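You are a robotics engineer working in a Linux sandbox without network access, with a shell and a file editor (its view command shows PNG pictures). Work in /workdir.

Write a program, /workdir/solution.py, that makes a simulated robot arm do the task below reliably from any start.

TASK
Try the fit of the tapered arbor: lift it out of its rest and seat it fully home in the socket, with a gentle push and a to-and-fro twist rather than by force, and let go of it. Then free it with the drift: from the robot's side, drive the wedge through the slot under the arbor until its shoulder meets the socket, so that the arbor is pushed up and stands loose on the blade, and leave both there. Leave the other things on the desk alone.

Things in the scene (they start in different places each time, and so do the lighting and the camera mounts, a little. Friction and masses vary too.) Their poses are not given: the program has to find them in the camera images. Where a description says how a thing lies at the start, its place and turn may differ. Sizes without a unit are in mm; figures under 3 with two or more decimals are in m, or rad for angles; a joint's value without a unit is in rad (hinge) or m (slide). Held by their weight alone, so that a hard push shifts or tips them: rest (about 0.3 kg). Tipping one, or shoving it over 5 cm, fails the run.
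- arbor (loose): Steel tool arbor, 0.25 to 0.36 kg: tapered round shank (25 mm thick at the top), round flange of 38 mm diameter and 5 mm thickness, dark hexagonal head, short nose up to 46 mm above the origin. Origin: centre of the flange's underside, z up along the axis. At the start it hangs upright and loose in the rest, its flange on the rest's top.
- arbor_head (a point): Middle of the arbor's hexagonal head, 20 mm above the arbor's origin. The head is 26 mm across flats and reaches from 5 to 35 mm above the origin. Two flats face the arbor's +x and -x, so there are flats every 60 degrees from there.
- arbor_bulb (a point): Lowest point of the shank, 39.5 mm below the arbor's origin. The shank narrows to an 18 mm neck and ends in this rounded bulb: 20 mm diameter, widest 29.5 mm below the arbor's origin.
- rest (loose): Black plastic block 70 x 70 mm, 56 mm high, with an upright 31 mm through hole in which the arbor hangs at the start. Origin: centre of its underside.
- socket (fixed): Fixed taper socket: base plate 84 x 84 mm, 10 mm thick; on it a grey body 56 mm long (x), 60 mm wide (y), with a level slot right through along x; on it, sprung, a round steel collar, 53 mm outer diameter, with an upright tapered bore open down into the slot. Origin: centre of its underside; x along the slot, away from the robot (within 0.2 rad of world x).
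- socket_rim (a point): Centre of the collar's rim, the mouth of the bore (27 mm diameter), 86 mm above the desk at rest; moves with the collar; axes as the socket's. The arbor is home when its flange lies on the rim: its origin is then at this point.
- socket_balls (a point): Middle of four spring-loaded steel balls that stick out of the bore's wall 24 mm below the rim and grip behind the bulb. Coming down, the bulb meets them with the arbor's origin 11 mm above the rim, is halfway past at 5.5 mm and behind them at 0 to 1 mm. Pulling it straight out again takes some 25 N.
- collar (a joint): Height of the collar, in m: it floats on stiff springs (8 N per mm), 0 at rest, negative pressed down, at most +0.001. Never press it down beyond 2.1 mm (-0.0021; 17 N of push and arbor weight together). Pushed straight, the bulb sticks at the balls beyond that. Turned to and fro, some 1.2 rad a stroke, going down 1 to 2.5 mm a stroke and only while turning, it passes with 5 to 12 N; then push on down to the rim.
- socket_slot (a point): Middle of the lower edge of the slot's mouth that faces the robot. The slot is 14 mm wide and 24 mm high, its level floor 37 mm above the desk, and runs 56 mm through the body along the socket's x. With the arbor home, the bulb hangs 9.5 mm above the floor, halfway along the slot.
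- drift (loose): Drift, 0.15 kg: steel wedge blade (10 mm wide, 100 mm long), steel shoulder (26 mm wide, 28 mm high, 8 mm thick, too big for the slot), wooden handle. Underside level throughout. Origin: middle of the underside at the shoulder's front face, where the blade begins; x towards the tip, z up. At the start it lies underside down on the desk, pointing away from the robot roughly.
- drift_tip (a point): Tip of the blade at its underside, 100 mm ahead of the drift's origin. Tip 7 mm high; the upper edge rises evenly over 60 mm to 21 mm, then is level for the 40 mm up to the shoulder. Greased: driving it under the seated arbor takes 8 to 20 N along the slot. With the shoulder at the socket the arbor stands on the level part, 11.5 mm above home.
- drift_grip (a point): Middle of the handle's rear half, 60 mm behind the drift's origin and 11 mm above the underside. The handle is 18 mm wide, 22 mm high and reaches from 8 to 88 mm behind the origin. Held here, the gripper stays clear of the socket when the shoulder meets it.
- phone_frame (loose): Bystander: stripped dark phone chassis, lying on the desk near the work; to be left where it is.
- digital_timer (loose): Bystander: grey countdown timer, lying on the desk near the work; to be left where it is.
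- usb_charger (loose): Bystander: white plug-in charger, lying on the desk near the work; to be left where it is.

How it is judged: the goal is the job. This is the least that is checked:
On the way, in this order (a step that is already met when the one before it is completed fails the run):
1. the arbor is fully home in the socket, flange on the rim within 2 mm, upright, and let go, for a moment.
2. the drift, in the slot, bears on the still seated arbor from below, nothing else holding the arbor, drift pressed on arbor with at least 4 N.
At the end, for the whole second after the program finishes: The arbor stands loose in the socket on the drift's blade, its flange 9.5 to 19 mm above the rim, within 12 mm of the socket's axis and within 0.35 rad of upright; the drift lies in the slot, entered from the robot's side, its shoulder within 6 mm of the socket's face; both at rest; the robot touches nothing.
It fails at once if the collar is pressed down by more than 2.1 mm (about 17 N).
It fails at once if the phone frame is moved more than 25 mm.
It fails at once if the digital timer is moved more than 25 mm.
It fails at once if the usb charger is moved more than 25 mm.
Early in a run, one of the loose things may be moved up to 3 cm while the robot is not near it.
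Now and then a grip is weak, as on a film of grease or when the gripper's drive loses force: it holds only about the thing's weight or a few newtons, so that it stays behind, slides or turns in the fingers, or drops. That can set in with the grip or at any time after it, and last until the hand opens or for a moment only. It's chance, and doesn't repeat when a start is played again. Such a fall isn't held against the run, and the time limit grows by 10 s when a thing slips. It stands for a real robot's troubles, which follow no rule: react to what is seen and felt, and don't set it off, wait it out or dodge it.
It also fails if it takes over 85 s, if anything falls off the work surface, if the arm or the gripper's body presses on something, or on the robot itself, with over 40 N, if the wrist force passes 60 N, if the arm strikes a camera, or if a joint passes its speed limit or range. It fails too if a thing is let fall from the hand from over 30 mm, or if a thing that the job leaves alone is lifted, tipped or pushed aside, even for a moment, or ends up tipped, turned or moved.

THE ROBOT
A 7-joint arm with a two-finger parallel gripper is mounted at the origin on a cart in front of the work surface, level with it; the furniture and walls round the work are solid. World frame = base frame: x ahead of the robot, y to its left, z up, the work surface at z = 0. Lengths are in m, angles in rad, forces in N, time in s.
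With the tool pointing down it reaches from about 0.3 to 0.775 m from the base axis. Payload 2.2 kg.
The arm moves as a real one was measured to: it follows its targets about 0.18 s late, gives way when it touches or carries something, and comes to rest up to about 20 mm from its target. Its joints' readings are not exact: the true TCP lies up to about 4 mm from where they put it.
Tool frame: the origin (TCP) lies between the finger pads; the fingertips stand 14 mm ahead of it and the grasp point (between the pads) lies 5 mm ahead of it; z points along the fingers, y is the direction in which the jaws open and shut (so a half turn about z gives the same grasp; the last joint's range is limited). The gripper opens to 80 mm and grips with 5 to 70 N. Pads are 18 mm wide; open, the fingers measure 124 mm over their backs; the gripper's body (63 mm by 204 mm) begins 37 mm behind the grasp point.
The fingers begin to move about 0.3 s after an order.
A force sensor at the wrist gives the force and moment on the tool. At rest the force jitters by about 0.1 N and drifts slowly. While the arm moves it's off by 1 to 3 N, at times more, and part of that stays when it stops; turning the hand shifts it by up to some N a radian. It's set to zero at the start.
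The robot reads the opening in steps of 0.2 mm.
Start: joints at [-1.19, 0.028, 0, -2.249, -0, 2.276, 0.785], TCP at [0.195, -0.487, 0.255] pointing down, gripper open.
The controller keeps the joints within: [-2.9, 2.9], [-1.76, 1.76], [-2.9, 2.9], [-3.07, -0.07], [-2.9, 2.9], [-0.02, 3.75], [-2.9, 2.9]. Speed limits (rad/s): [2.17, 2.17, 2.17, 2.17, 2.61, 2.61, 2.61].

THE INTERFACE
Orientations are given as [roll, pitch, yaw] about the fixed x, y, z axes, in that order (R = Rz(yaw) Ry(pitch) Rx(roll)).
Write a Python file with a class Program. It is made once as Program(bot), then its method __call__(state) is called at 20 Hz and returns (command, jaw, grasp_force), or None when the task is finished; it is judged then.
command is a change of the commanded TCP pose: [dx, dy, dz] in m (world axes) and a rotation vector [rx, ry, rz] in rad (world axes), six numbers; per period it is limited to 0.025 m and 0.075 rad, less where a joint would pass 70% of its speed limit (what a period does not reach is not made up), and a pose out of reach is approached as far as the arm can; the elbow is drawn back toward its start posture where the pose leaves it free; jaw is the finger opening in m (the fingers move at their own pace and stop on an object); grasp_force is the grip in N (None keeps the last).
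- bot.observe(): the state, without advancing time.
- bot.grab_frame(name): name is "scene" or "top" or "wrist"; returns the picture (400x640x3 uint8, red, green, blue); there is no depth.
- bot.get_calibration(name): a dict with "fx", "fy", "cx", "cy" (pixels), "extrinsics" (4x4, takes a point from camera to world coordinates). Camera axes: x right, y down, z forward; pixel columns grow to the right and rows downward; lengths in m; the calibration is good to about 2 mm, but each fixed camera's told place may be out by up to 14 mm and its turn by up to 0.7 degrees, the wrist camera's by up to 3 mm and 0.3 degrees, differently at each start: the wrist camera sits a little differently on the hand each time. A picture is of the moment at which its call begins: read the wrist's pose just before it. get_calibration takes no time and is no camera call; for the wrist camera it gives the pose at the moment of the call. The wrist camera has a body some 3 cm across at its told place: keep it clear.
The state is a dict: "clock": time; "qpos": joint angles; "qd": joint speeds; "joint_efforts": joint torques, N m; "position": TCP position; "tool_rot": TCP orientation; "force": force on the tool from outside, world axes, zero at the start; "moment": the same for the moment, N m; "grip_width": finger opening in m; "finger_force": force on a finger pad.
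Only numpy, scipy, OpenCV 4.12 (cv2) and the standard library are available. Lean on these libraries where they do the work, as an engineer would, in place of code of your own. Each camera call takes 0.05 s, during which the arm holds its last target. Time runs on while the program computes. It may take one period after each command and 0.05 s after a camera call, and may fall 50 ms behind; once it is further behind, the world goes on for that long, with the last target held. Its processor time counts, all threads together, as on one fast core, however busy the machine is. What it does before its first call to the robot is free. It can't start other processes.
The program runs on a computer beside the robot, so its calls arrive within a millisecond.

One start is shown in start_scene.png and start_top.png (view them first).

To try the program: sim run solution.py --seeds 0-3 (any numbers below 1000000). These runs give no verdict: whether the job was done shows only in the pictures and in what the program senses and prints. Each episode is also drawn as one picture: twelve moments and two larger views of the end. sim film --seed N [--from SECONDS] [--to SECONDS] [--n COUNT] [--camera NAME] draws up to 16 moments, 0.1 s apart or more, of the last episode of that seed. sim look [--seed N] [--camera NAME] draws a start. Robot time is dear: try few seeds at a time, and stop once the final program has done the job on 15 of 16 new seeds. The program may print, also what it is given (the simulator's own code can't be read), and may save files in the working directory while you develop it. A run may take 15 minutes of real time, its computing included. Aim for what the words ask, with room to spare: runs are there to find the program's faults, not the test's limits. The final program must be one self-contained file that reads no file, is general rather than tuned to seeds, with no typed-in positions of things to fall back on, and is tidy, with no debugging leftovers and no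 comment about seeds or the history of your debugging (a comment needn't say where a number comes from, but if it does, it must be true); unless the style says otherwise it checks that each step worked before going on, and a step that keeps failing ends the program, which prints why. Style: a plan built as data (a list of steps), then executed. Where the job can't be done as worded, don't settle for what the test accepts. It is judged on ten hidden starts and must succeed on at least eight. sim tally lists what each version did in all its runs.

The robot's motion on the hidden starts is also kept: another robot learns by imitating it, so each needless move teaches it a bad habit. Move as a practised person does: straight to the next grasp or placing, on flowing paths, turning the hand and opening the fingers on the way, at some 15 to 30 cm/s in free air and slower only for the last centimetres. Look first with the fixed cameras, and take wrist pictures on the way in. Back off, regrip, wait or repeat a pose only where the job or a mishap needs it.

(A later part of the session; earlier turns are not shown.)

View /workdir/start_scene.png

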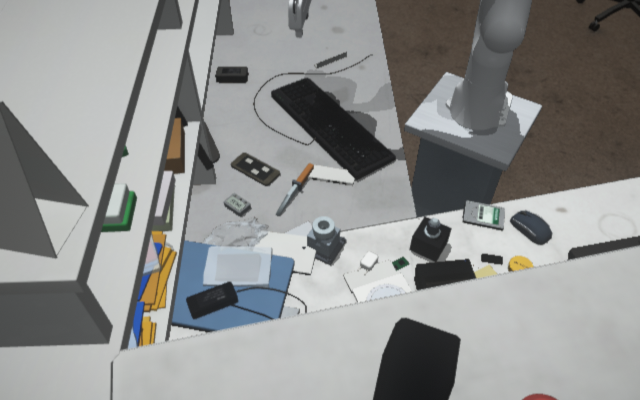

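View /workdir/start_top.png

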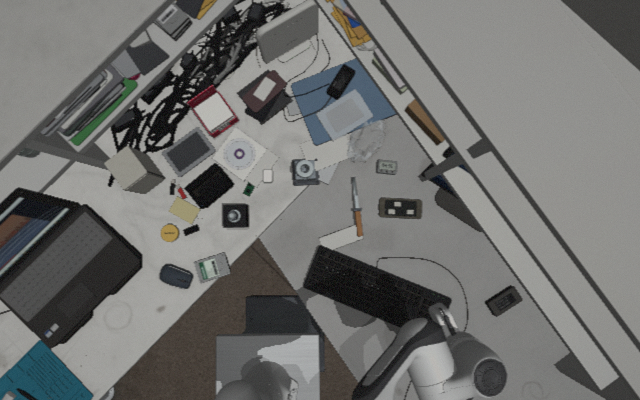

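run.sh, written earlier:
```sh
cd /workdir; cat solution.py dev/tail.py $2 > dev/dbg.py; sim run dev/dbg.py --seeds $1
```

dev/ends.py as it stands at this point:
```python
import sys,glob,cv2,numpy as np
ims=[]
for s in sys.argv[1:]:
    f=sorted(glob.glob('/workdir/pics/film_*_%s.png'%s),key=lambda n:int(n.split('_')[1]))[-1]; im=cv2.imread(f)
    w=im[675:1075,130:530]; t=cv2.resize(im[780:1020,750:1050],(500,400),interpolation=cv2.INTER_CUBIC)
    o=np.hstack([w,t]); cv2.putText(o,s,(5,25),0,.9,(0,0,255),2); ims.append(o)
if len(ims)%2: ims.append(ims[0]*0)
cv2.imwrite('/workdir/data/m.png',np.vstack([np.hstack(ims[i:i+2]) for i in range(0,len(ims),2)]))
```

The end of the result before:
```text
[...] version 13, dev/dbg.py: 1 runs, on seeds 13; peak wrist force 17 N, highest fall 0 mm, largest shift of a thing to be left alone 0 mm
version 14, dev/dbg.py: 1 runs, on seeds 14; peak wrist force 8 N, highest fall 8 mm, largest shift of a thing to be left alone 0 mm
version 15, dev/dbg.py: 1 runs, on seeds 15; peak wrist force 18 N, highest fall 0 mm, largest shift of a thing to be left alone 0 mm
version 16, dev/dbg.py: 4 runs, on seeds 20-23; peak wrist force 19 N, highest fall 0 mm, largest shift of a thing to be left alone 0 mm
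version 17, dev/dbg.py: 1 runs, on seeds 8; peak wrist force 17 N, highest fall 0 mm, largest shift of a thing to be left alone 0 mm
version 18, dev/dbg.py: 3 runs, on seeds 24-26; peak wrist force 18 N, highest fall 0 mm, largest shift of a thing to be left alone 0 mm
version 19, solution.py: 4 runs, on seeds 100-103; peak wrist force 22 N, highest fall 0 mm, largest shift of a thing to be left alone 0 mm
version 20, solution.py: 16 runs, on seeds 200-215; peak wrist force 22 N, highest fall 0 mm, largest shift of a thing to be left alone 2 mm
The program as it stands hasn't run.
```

```bash
cd /workdir && cat > dev/shift.py <<'E'
import subprocess,sys,re,cv2,numpy as np
tiles=[]
for s in sys.argv[1:]:
    o=subprocess.run(f'sim film --seed {s} --from 0 --to 80 --n 2 --camera top',shell=True,capture_output=True,text=True).stdout
    f=re.search(r'\S+\.png',o).group(0); im=cv2.imread(f)
    a,b=im[:,:600],im[:,600:1200]
    d=np.abs(a.astype(int)-b).max(2)
    t=(a*0.35).astype(np.uint8); t[...,2]=np.maximum(t[...,2],np.clip(d*4,0,255))
    t=t[110:370,90:490].copy(); cv2.putText(t,s,(3,14),0,.5,(0,255,255),1); tiles.append(t)
while len(tiles)%4: tiles.append(0*tiles[0])
cv2.imwrite('data/m.png',np.vstack([np.hstack(tiles[i:i+4]) for i in range(0,len(tiles),4)]))
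E
python3 dev/shift.py $(seq 200 215)
```

View /workdir/data/m.png

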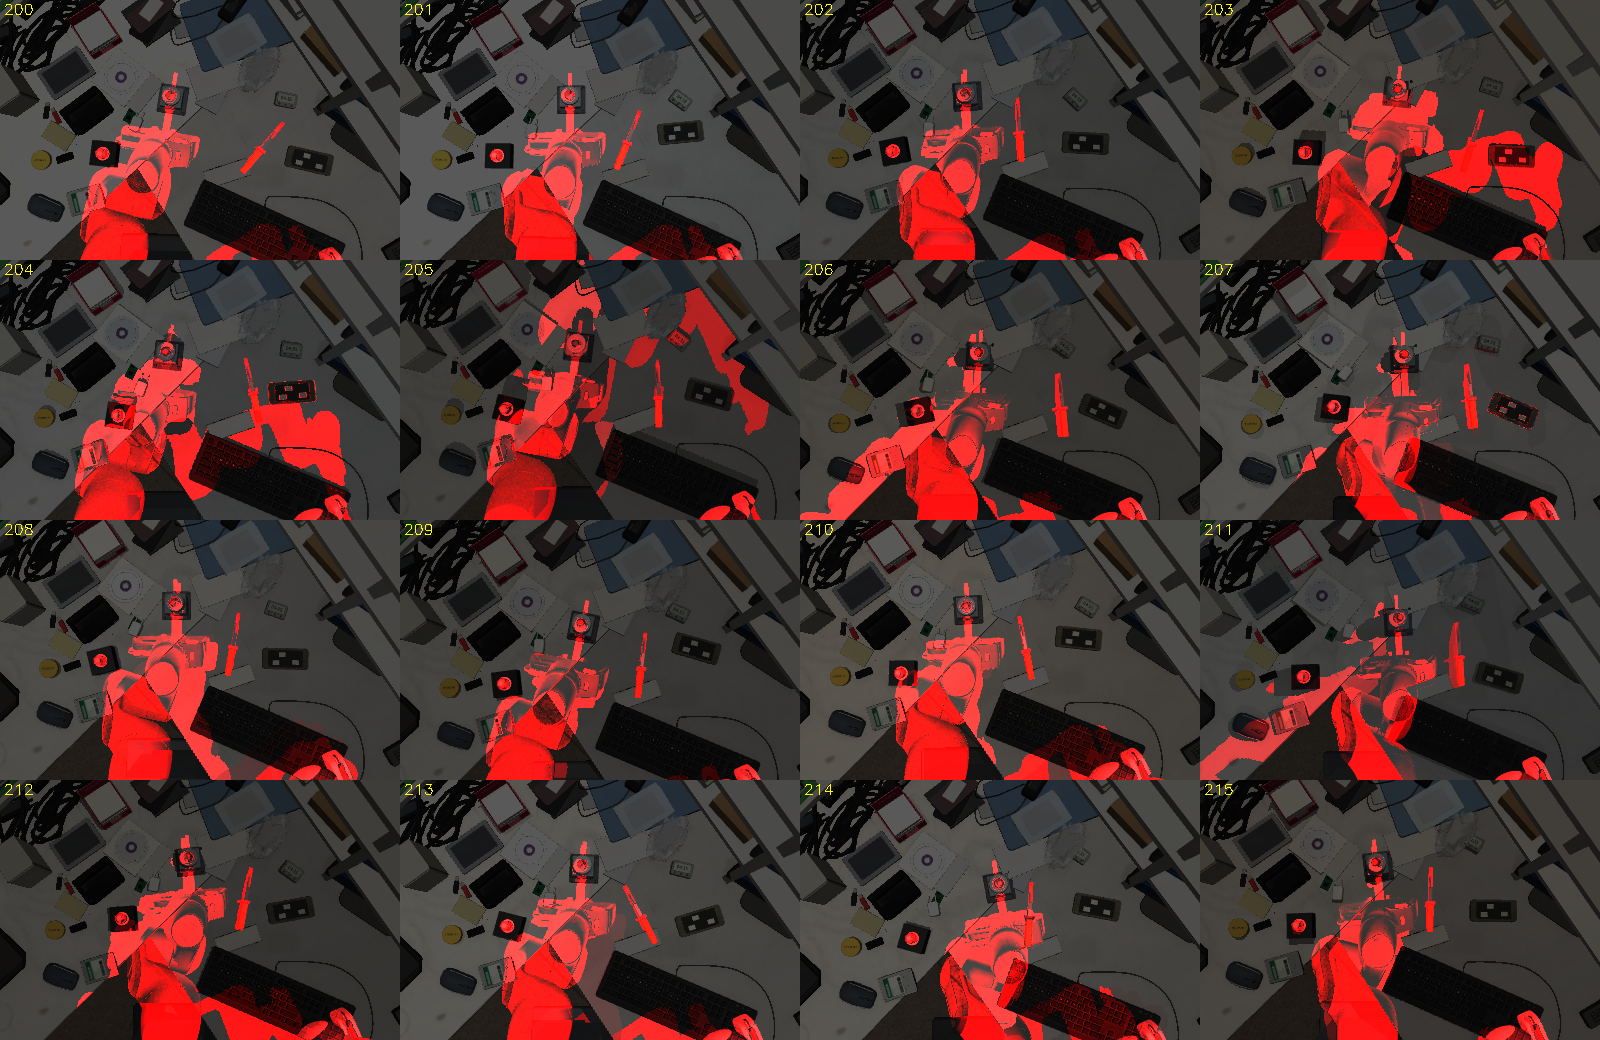

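```bash
cd /workdir && cat > dev/shift2.py <<'E'
import subprocess,sys,re,cv2,numpy as np
rows=[]
for s in sys.argv[1:]:
    ref=None; tiles=[]
    for t0,t1 in ((0,0.3),(1,2),(4,8),(14,16),(18,20),(22,27)):
        o=subprocess.run(f'sim film --seed {s} --from {t0} --to {t1} --n 2 --camera top',shell=True,capture_output=True,text=True).stdout
        im=cv2.imread(re.search(r'\S+\.png',o).group(0))
        for t,a in ((t0,im[:,:600]),(t1,im[:,600:1200])):
            if ref is None: ref=a
            d=np.abs(a.astype(int)-ref).max(2)
            x=(a*0.6).astype(np.uint8); x[...,2]=np.maximum(x[...,2],np.clip(d*4,0,255))
            x=cv2.resize(x[175:305,320:450],None,fx=2,fy=2,interpolation=0); cv2.putText(x,f'{s} {t}',(3,14),0,.5,(0,255,255),1); tiles.append(x)
    rows+= [np.hstack(tiles[:6]),np.hstack(tiles[6:])]
cv2.imwrite('data/m.png',np.vstack(rows))
E
python3 dev/shift2.py 204 207
```

View /workdir/data/m.png

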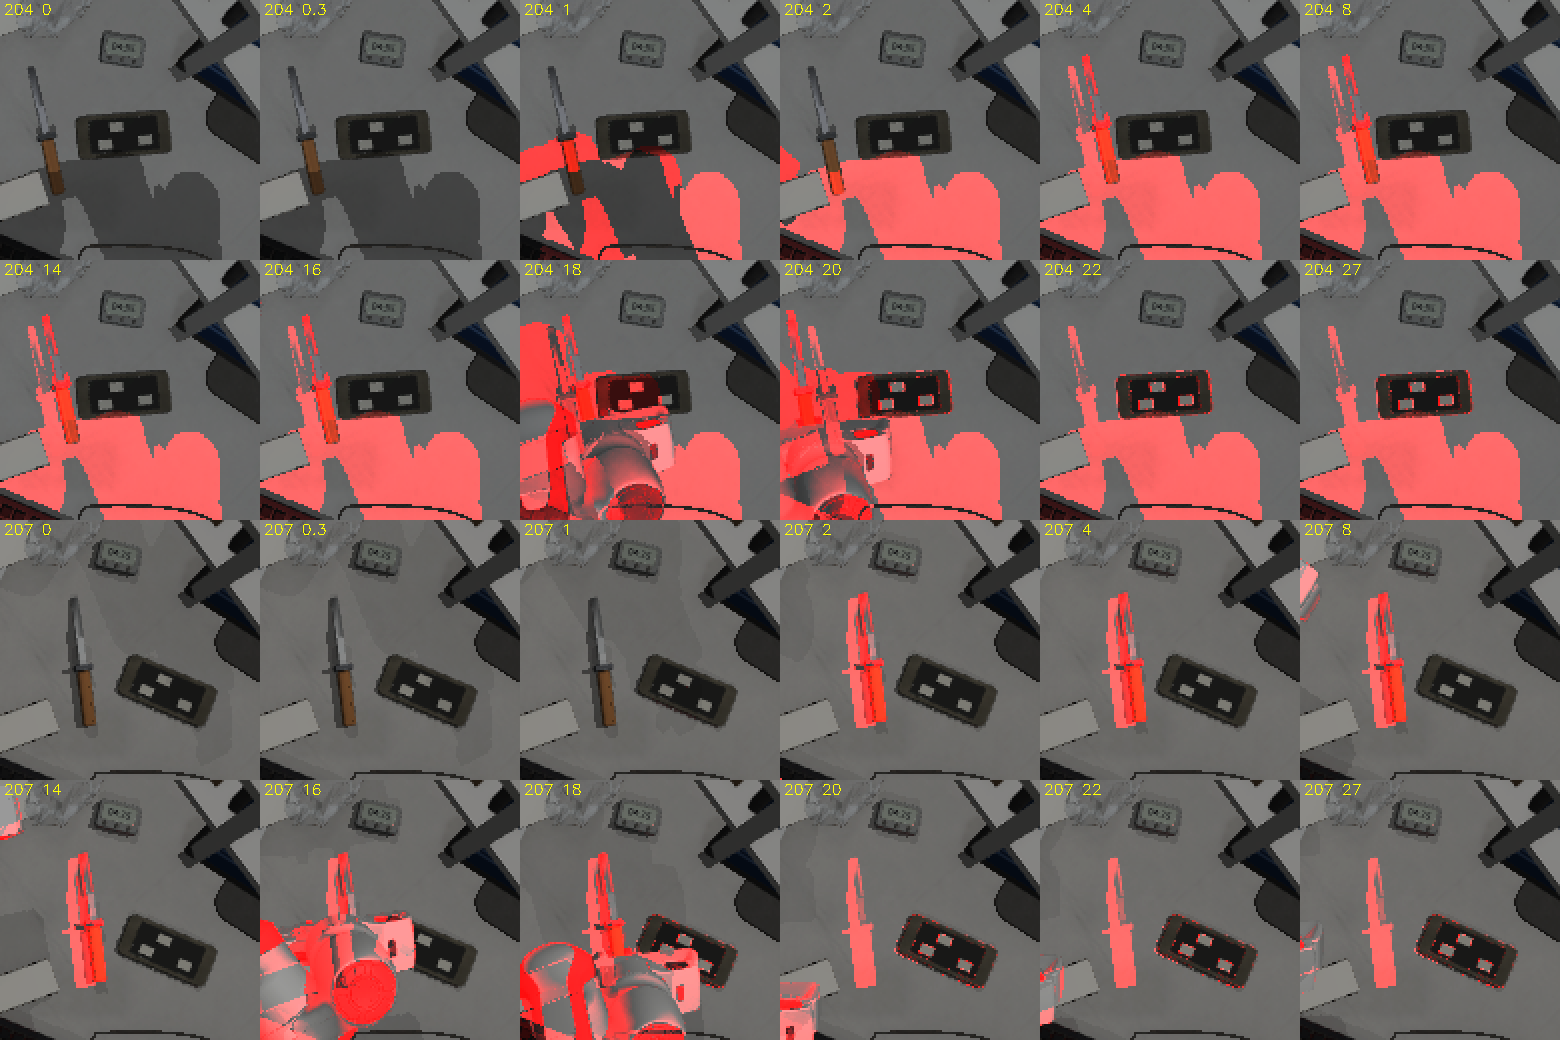

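```bash
cd /workdir && sim film --seed 204 --from 17.2 --to 19.4 --n 12 --camera wrist; sim film --seed 207 --from 16.3 --to 18.5 --n 12 --camera wrist
```

```text
picture: /workdir/pics/part_36_204.png
picture: /workdir/pics/part_37_207.png
```

View /workdir/pics/part_36_204.png

View /workdir/pics/part_37_207.png

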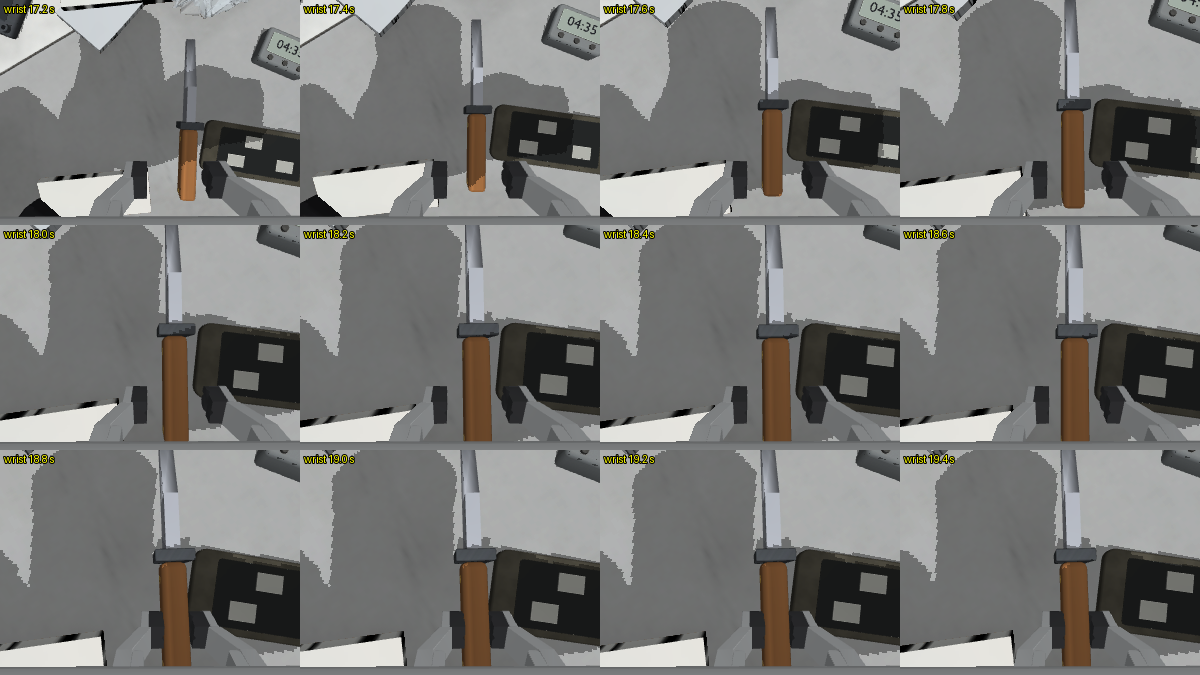

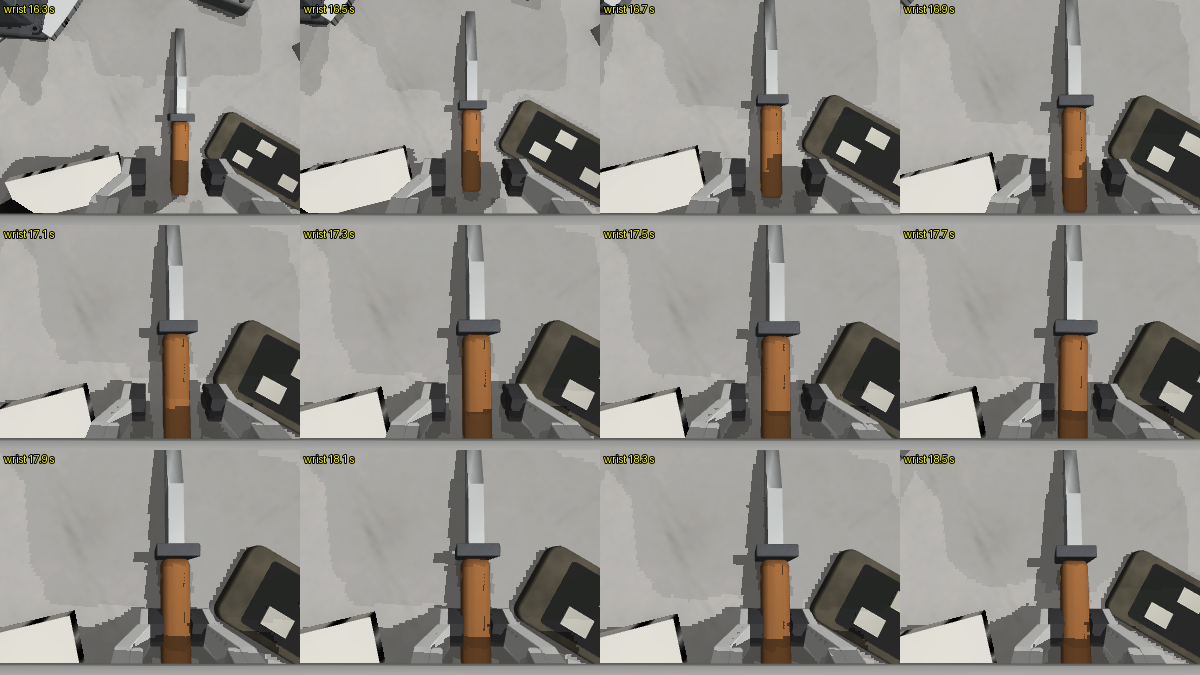

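```bash
cd /workdir && cat dev/run.sh; cat dev/show.py; ls dev old data | head -120; cat dev/log*.py 2>/dev/null | head -80
```

```bash
cd /workdir && sim film --seed 204 --from 17.8 --to 19.6 --n 4 --camera scene; sim film --seed 204 --from 18.4 --to 19.0 --n 2 --camera wrist; sim film --help
```

```text
cd /workdir; cat solution.py dev/tail.py $2 > dev/dbg.py; sim run dev/dbg.py --seeds $1
import sys,pickle,glob; sys.path.insert(0,'/workdir/dev')
import numpy as np
np.set_printoptions(precision=1,suppress=True,linewidth=220,formatter={'float':lambda x:'%6.1f'%x})
def load(k=-1):
    f=open(sorted(glob.glob('/workdir/data/run_*'))[k] if abs(k)<1000 else '/workdir/data/run_%d.pkl'%k,'rb'); L,P,F=[],[],[]
    while True:
        try: l,p,ft,m=pickle.load(f)
        except Exception: return L,P,F,m
        L.append(l);P+=p;F+=ft
if __name__=='__main__':
    log,pics,fits,mount=load(int(sys.argv[1])); t0,t1,n=float(sys.argv[2]),float(sys.argv[3]),int(sys.argv[4])
    if n:
      for l in [l for l in log if t0<=l['clock']<=t1][::n]:
        print('%5.2f'%l['clock'],l['hand'][[0,1,2,5]]*1e3,'e',-l['tipe']*1e3,'tr',l['trim'][:3]*1e3,'F',l['force'],'M%5.2f'%l['moment'][2],'w%.1f f%.0f'%(l['grip_width']*1e3,l['finger_force']))
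    else:
      for j,(i,name,p,sup,pts,cam,sg) in enumerate(fits):
        if t0<=pics[i][1]['clock']<=t1 and sup==max(f[3] for f in fits[max(0,j-12):j+12] if f[:2]==(i,name)): print(i,'%5.2f'%pics[i][1]['clock'],'%-7s'%name,p*1e3,'%.2f'%sup,pts,pics[i][1]['position']*1e3)
data:
m.png
m2.png
p1.pkl
run_1799218391995688.pkl
run_1799218392026249.pkl
run_1799218392070031.pkl
start_1799214192575.pkl
start_1799214192600.pkl
t
w

dev:
ctl.py
dbg.py
draw.py
end.py
ends.py
fa.py
fault.py
fb.py
fc.py
fr.py
fr2.py
ident.py
ik.py
jac.py
lag.py
part1.py
pic.py
probe0.py
probe1.py
run.sh
shift.py
shift2.py
show.py
spd.py
sumry.py
t1.py
t10.py
t11.py
t12.py
t13.py
t14.py
t2.py
t3.py
t4.py
t5.py
t6.py
t7.py
t8.py
t9.py
tail.py
v.py
v20.py
v8.py
vis.py
vis_old.py
wob.py

old:
run_1799215191756.pkl
run_1799215711436.pkl
run_1799216074198.pkl
run_1799216074200.pkl
run_1799216074204.pkl
run_1799216074249.pkl
run_1799216242769.pkl
run_1799216490712.pkl
run_1799216490742.pkl
run_1799216490789.pkl
run_1799217269373995.pkl
run_1799217269510736.pkl
run_1799217354048926.pkl
run_1799217459709899.pkl
run_1799217530045627.pkl
run_1799217631993644.pkl
run_1799217712828371.pkl
run_1799217817378075.pkl
run_1799218004816498.pkl
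run_1799218004848167.pkl
run_1799218004903020.pkl
run_1799218004903078.pkl
run_1799218205792626.pkl
run_1799218391995688.pkl
run_1799218392026249.pkl
run_1799218392070031.pkl
```

```text
picture: /workdir/pics/part_38_204.png
picture: /workdir/pics/part_39_204.png
usage: sim film [-h] [--seed SEED] [--from START] [--to STOP] [--n N]
                [--camera CAMERA]

options:
  -h, --help       show this help message and exit
  --seed SEED
  --from START
  --to STOP
  --n N
  --camera CAMERA
```

View /workdir/pics/part_38_204.png

View /workdir/pics/part_39_204.png

```bash
cd /workdir && cat dev/tail.py dev/pic.py dev/vis.py dev/sumry.py; cat dev/fault.py dev/fa.py
```

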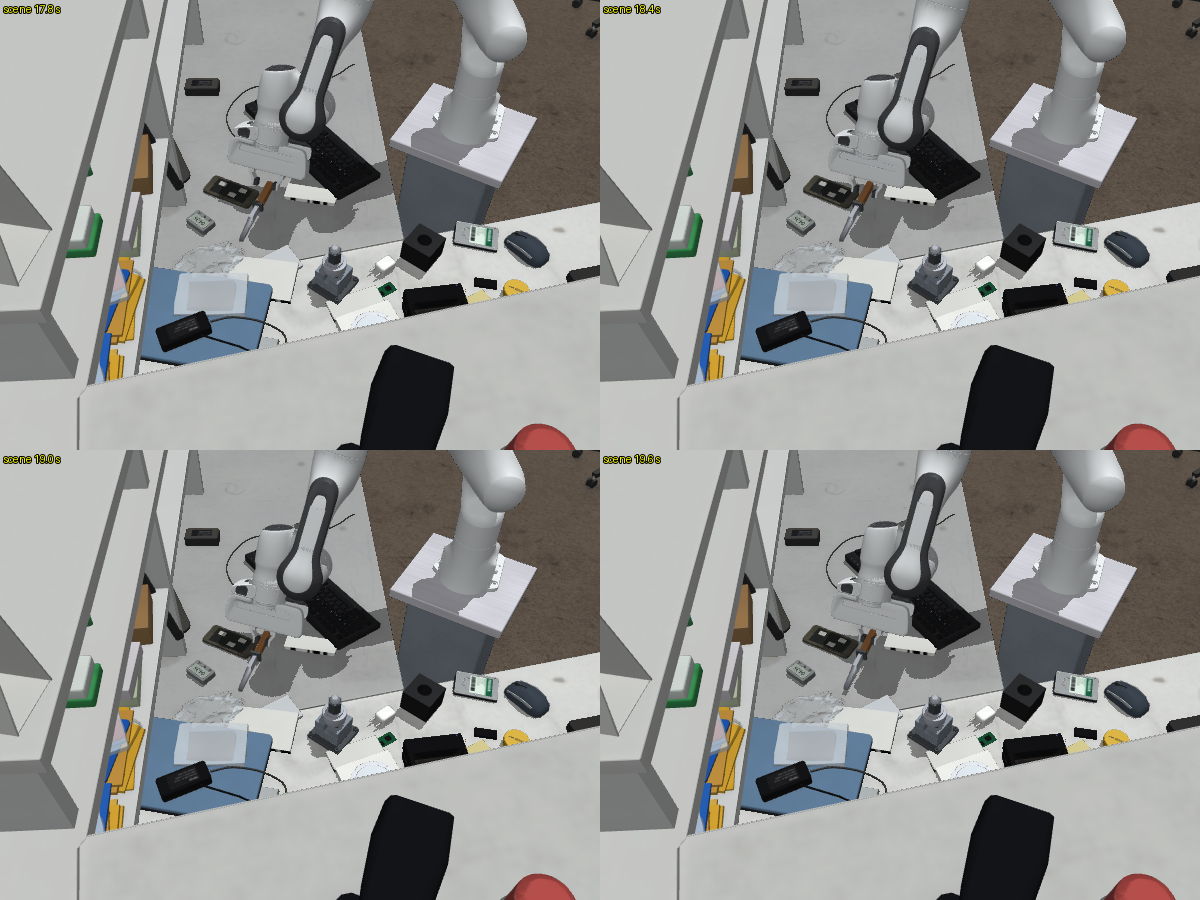

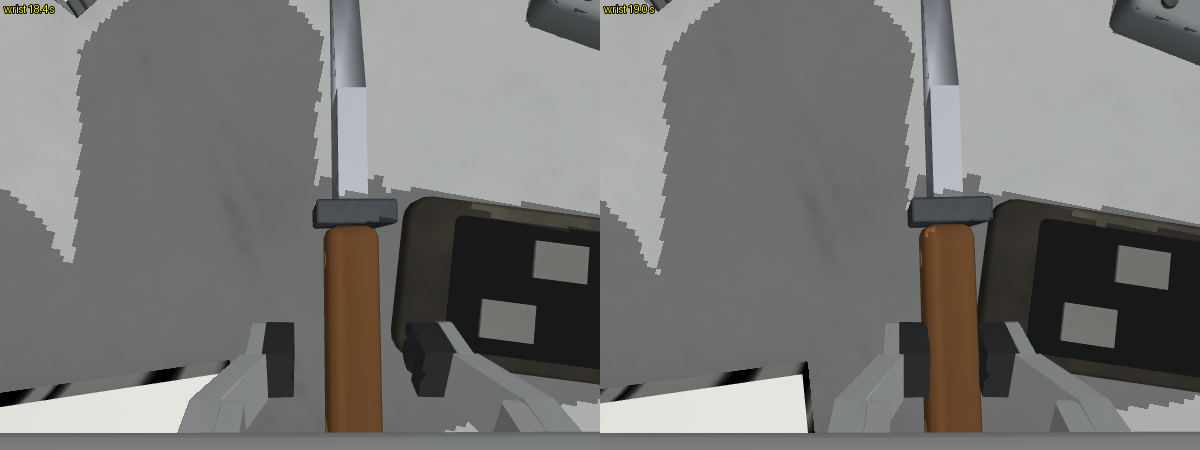

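```text


import pickle as _pk, time as _tm, traceback as _tb
np.set_printoptions(precision=1, suppress=True, linewidth=200)
_Base = Program
class _Bot:
    def __init__(s, bot): s.bot = bot; s.pics = []
    def observe(s): return s.bot.observe()
    def get_calibration(s, n): return s.bot.get_calibration(n)
    def grab_frame(s, n):
        st = s.bot.observe(); c = s.bot.get_calibration(n); im = s.bot.grab_frame(n)
        s.pics.append((n, st, c, im)); return im
_fit = View.fit
_fits = []
def _logged(s, shape, guess, sigma, *a, **k):
    f = _fit(s, shape, guess, sigma, *a, **k)
    name = next((n for n, v in globals().items() if v is shape), 'pads')
    _fits.append((len(_P.bot.pics) - 1, name, f.pose, f.support, f.points, s.camera.copy(), np.array(sigma)))
    return f
View.fit = _logged
class Program(_Base):
    def __init__(s, bot):
        global _P
        _P = s; s.log = []; _fits.clear()
        super().__init__(_Bot(bot))
        s.f = open('/workdir/data/run_%d.pkl' % int(_tm.time() * 1e6), 'wb'); s.np = s.nf = 0; print(s.f.name)
    def __call__(s, st):
        try: c = super().__call__(st)
        except Exception: print(_tb.format_exc()); c = None
        a = s.arm
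        l = dict(st, hand=a.hand.copy(), aim=a.aim.copy(), exp=ARM_LAG @ np.array(a.path), tipe=a.miss(ARM_LAG @ np.array(a.path)), trim=a.trim.copy(), jaw=a.jaw, cmd=pose_of(a.commanded @ TCP_TO_HAND))
        if s.f.tell() < 60e6: _pk.dump((l, s.bot.pics[s.np:], _fits[s.nf:], s.mount), s.f); s.f.flush(); s.np = len(s.bot.pics); s.nf = len(_fits)
        return c
import sys; sys.path.insert(0,'/workdir/dev')
from show import *; import vis,cv2
from draw import sheet
import importlib.util
src=open('/workdir/dev/vis.py').read()
log,pics,fits,mount=load(int(sys.argv[1])); ims=[]
for i in map(int,sys.argv[2:]):
    n,st,c,im=pics[i]; o=(255*(cv2.resize(im[:,:,::-1],None,fx=1.5,fy=1.5,interpolation=cv2.INTER_CUBIC)/255.)**.7).astype(np.uint8)
    for j,(k,name,p,sup,pts,cam,sg) in enumerate(fits):
        if k==i and name!='pads' and sup==max(f[3] for f in fits if f[:2]==(k,name)):
            v=vis.View(im,dict(c,extrinsics=cam))
            for q in (v.project(vis.transform(vis.matrix(p),v.edges(getattr(vis,name),p,600)[0]))+.5)*1.5-.5: o[int(round(q[1])),int(round(q[0]))]=(0,255,0)
    cv2.putText(o,'%d %.2f'%(i,st['clock']),(5,20),0,.6,(0,0,255),2); ims.append(o)
sheet(ims,2,'/workdir/data/m.png')
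import sys; sys.path.insert(0,'/workdir')
from solution import *
import sys; sys.path.insert(0,'/workdir/dev')
from show import *
for k in range(-int(sys.argv[1]),0):
    log,pics,fits,m=load(k); t=np.array([l['clock'] for l in log]); f=np.array([l['finger_force'] for l in log]); w=np.array([l['grip_width'] for l in log]); jaw=np.array([l['jaw'] for l in log])
    on=False; ev=[]
    for i in range(1,len(t)):
        if jaw[i]>0: on=False
        elif not on and f[i]>8: on=True; t0=t[i]
        weak=on and f[i]<60 and t[i]>t0+.06
        if weak:
            if ev and ev[-1][3]==i-1: ev[-1][1]=t[i]; ev[-1][3]=i
            else: ev.append([t[i],t[i],f[i],i,t0])
    Q=np.array([l['qpos'] for l in log])
    print(k,'T %.1f'%t[-1],'q4min %.2f q6max %.2f'%(Q[:,3].min(),Q[:,5].max()),'weak:',['%.2f-%.2f f%.0f (grip %.2f)'%(e[0],e[1],e[2],e[4]) for e in ev])

_Logged = Program
class Program(_Logged):
    """FAULTS: list of (name, trigger(program), kind, duration, spoof); run one after another."""
    def __init__(s, bot):
        super().__init__(bot); s.todo = list(FAULTS); s.on = None
    def __call__(s, st):
        if s.on and s.on[4]:
            st = dict(st, finger_force=70.0)
            if s.on[2] == 'open': st['grip_width'] = s.w0
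        c = super().__call__(st)
        if c is None: return c
        step, jaw, f = c
        if not s.on and s.todo and s.todo[0][1](s):
            s.on = s.todo.pop(0); s.t0 = st['clock']; s.w0 = st['grip_width']; print('%5.1f s  FAULT' % s.t0, s.on[0])
            if callable(s.on[2]): s.on[2](s); s.on = None
        if s.on:
            if jaw > 0 or (s.on[3](s) if callable(s.on[3]) else st['clock'] > s.t0 + s.on[3]): s.on = None; s.t0 = st['clock']
            elif s.on[2] == 'open': jaw = s.w0 + 0.004
            else: f = s.on[2]
        return step, jaw, f
def _arb(p): return p.held is not None and abs(p.held[0]) < .015
def _dri(p): return p.held is not None and p.held[0] > .015
def _boom(p):
    def w():
        yield
        raise Setback('injected')
    p.watcher = w()
FAULTS = [('arbor stays behind', _arb, 'open', 0.7, True),
          ('twist regrip', lambda p: _arb(p) and apart(p.held_pose(), p.socket) < .01 and p.gap() < .0095, _boom, 0, False),
          ('drift droops at lift', _dri, 5.0, 99, True),
          ('weak in drive', lambda p: _dri(p) and p.in_slot(p.held_pose(), 0.015), 5.0, 99, True)]
```

```bash
cd /workdir && cat > dev/t15.py <<'E'
import sys; sys.path.insert(0,'/workdir/dev')
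from show import *; from vis import *
def ld(f):
    fh=open(f,'rb'); L,P,F=[],[],[]
    while True:
        try: l,p,ft,m=pickle.load(fh)
        except Exception: return L,P,F,m
        L.append(l);P+=p;F+=ft
for fn in sorted(glob.glob(sys.argv[1]))[int(sys.argv[2]):]:
    log,pics,fits,m=ld(fn); d={}; held=None
    for f in fits:
        if f[1]=='DRIFT' and pics[f[0]][0]=='wrist':
            if f[2][0]<.2: held=f; break
            if f[0] not in d or f[3]>d[f[0]][3]: d[f[0]]=f
    if held is None: continue
    true=list(d.values())[-1][2]; ids=list(d)
    ids=[i for i in ids if hand_of(pics[i][1])[2]<.13]
    vs=[]
    for i in (ids[0],ids[-1]):
        v=View(pics[i][3],pics[i][2]); v.camera=v.camera@m; vs.append(v)
    def warp(v,z):
        g=np.stack(np.meshgrid(np.arange(-.06,.06,.0005),np.arange(-.13,-.015,.0005),[z],indexing='ij'),-1)[:,:,0]
        return cv2.remap(v.image,v.project(transform(matrix(true),g)).astype(np.float32),None,1,borderValue=(255,0,255))
    a,b=warp(vs[0],.008),warp(vs[1],.008)
    dark=((a.max(2)<60)&(b.max(2)<60)).astype(np.uint8); dark=cv2.erode(cv2.morphologyEx(dark,cv2.MORPH_CLOSE,np.ones((55,55))),np.ones((9,9)))>0
    dark&=cv2.erode(((b[...,1]>0)|(b[...,0]<255)).astype(np.uint8),np.ones((21,21)))>0
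    zs=np.arange(-.004,.02,.0005); z=np.nan;c=[0]
    if dark.sum()>2000:
        c=[np.corrcoef(warp(vs[0],z).mean(2)[dark],warp(vs[1],z).mean(2)[dark])[0,1] for z in zs]; z=zs[np.argmax(c)]
    t=pics[held[0]][1]['clock']; L=[l for l in log if t-1.2<l['clock']<=t]
    rel=np.array([compose(inverse(true),l['hand'])[:3] for l in L])*1e3
    low=rel[:,2]<24
    print('phone top %.1f (%.2f, %d)'%(z*1e3,max(c),dark.sum()),' desk %.1f'%(true[2]*1e3),' hand over desk: min %.1f end %.1f'%(rel[:,2].min(),rel[-1,2]),'held z %.1f'%(inverse(held[2])[2]*1e3),' y range %.1f %.1f'%(rel[low,1].min(),rel[low,1].max()),'y at 35: %.1f'%np.abs(rel[rel[:,2]<35,1]).max(),'pitch %.2f'%L[-1]['hand'][4])
E
python3 dev/t15.py 'old/run_*' 2
```

```text
phone top 4.5 (0.76, 3777)  desk -2.0  hand over desk: min 13.6 end 20.1 held z 13.3  y range -2.4 3.0 y at 35: 3.6 pitch -0.41
phone top 13.0 (0.66, 21005)  desk -1.3  hand over desk: min 15.1 end 17.2 held z 14.6  y range -1.6 2.8 y at 35: 3.3 pitch -0.40
phone top 19.5 (0.72, 10763)  desk -1.8  hand over desk: min 13.9 end 19.6 held z 13.2  y range -0.9 0.6 y at 35: 1.6 pitch -0.41
phone top 12.5 (0.70, 15496)  desk -1.2  hand over desk: min 15.5 end 20.0 held z 16.4  y range -1.4 1.3 y at 35: 2.0 pitch -0.41
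phone top -4.0 (0.64, 12718)  desk -0.8  hand over desk: min 15.0 end 20.9 held z 16.8  y range -1.2 0.6 y at 35: 1.2 pitch -0.41
phone top 14.0 (0.73, 2209)  desk -1.2  hand over desk: min 15.8 end 20.4 held z 16.1  y range -1.3 1.4 y at 35: 1.9 pitch -0.41
phone top -4.0 (0.73, 10852)  desk -1.4  hand over desk: min 15.8 end 20.3 held z 15.6  y range -1.7 1.9 y at 35: 1.9 pitch -0.41
phone top -4.0 (0.51, 7302)  desk -1.4  hand over desk: min 15.1 end 16.8 held z 16.1  y range -1.9 1.9 y at 35: 3.6 pitch -0.41
phone top -4.0 (0.43, 2744)  desk -1.2  hand over desk: min 15.6 end 16.8 held z 16.4  y range -1.3 1.1 y at 35: 1.3 pitch -0.41
phone top -4.0 (0.78, 9034)  desk -1.1  hand over desk: min 15.2 end 16.4 held z 15.8  y range -1.1 2.3 y at 35: 3.0 pitch -0.40
phone top nan (0.00, 309)  desk -0.6  hand over desk: min 14.5 end 14.6 held z 14.5  y range -1.3 0.9 y at 35: 1.3 pitch -0.41
phone top 12.5 (0.82, 12304)  desk -1.4  hand over desk: min 15.1 end 16.9 held z 16.6  y range -1.5 2.1 y at 35: 3.6 pitch -0.41
phone top 12.5 (0.46, 16324)  desk -1.2  hand over desk: min 15.3 end 16.6 held z 16.0  y range -1.5 1.4 y at 35: 1.6 pitch -0.41
Traceback (most recent call last):
  File "/workdir/dev/t15.py", line 19, in <module>
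    for i in (ids[0],ids[-1]):
              ~~~^^^
IndexError: list index out of range
```

```bash
cd /workdir && cat > dev/t16.py <<'E'
import sys; sys.path.insert(0,'/workdir/dev')
from show import *; from vis import *
def ld(f):
    fh=open(f,'rb'); L,P,F=[],[],[]
    while True:
        try: l,p,ft,m=pickle.load(fh)
        except Exception: return L,P,F,m
        L.append(l);P+=p;F+=ft
rows=[]
for fn in sorted(glob.glob('old/run_*'))[-8:]:
    log,pics,fits,m=ld(fn); d={}
    for f in fits:
        if f[1]=='DRIFT' and pics[f[0]][0]=='wrist':
            if f[2][0]<.2: break
            if f[0] not in d or f[3]>d[f[0]][3]: d[f[0]]=f
    if len(d)<5: continue
    true=list(d.values())[-1][2]; ids=list(d)[1:]; ids=ids[:5]+ids[-1:]
    g=np.stack(np.meshgrid(np.arange(.08,-.07,-.0006),np.arange(.02,-.14,-.0006),[.008],indexing='ij'),-1)[:,:,0]
    r=[]
    for i in ids:
        v=View(pics[i][3],pics[i][2]); v.camera=v.camera@m
        r.append(cv2.remap(v.image,v.project(transform(matrix(true),g)).astype(np.float32),None,1)[...,::-1])
    print(fn,[ (transform(np.linalg.inv(matrix(true)),pics[i][2]['extrinsics'][:3,3] if hasattr(pics[i][2]['extrinsics'],'shape') else np.array(pics[i][2]['extrinsics'])[:3,3])*1e3).round() for i in ids])
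    rows.append(np.hstack(r))
cv2.imwrite('data/m.png',255*(np.vstack(rows[:4])/255)**.6)
E
python3 dev/t16.py
```

View /workdir/data/m.png

```text
old/run_1799218004816498.pkl [array([ 168.0,  119.0,  256.0]), array([ 118.0,   93.0,  243.0]), array([  70.0,   69.0,  227.0]), array([  24.0,   43.0,  207.0]), array([ -10.0,   26.0,  181.0]), array([ -13.0,   21.0,  136.0])]
old/run_1799218004848167.pkl [array([ 111.0,  154.0,  232.0]), array([  87.0,  115.0,  254.0]), array([  51.0,   76.0,  238.0]), array([  14.0,   43.0,  214.0]), array([ -11.0,   21.0,  180.0]), array([ -14.0,   19.0,  134.0])]
old/run_1799218004903078.pkl [array([ 181.0,  134.0,  256.0]), array([ 131.0,  106.0,  244.0]), array([  85.0,   80.0,  228.0]), array([  38.0,   54.0,  213.0]), array([  -2.0,   30.0,  190.0]), array([ -14.0,   23.0,  142.0])]
old/run_1799218205792626.pkl [array([  72.0,  195.0,  253.0]), array([  44.0,  147.0,  240.0]), array([  16.0,  100.0,  224.0]), array([ -12.0,   54.0,  202.0]), array([ -34.0,   25.0,  177.0]), array([ -32.0,   19.0,  132.0])]
old/run_1799218391995688.pkl [array([  78.0,  196.0,  241.0]), array([  62.0,  150.0,  256.0]), array([  39.0,  106.0,  238.0]), array([  13.0,   61.0,  218.0]), array([ -10.0,   26.0,  187.0]), array([ -17.0,   17.0,  137.0])]
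old/run_1799218392026249.pkl [array([  79.0,  192.0,  253.0]), array([  52.0,  140.0,  238.0]), array([  27.0,   92.0,  221.0]), array([   1.0,   46.0,  197.0]), array([ -16.0,   22.0,  173.0]), array([ -13.0,   20.0,  130.0])]
old/run_1799218392070031.pkl [array([ 104.0,  200.0,  246.0]), array([  81.0,  150.0,  254.0]), array([  53.0,  107.0,  236.0]), array([  22.0,   62.0,  215.0]), array([  -6.0,   29.0,  190.0]), array([ -16.0,   19.0,  139.0])]
[ WARN:0@0.781] global loadsave.cpp:1063 imwrite_ Unsupported depth image for selected encoder is fallbacked to CV_8U.
```

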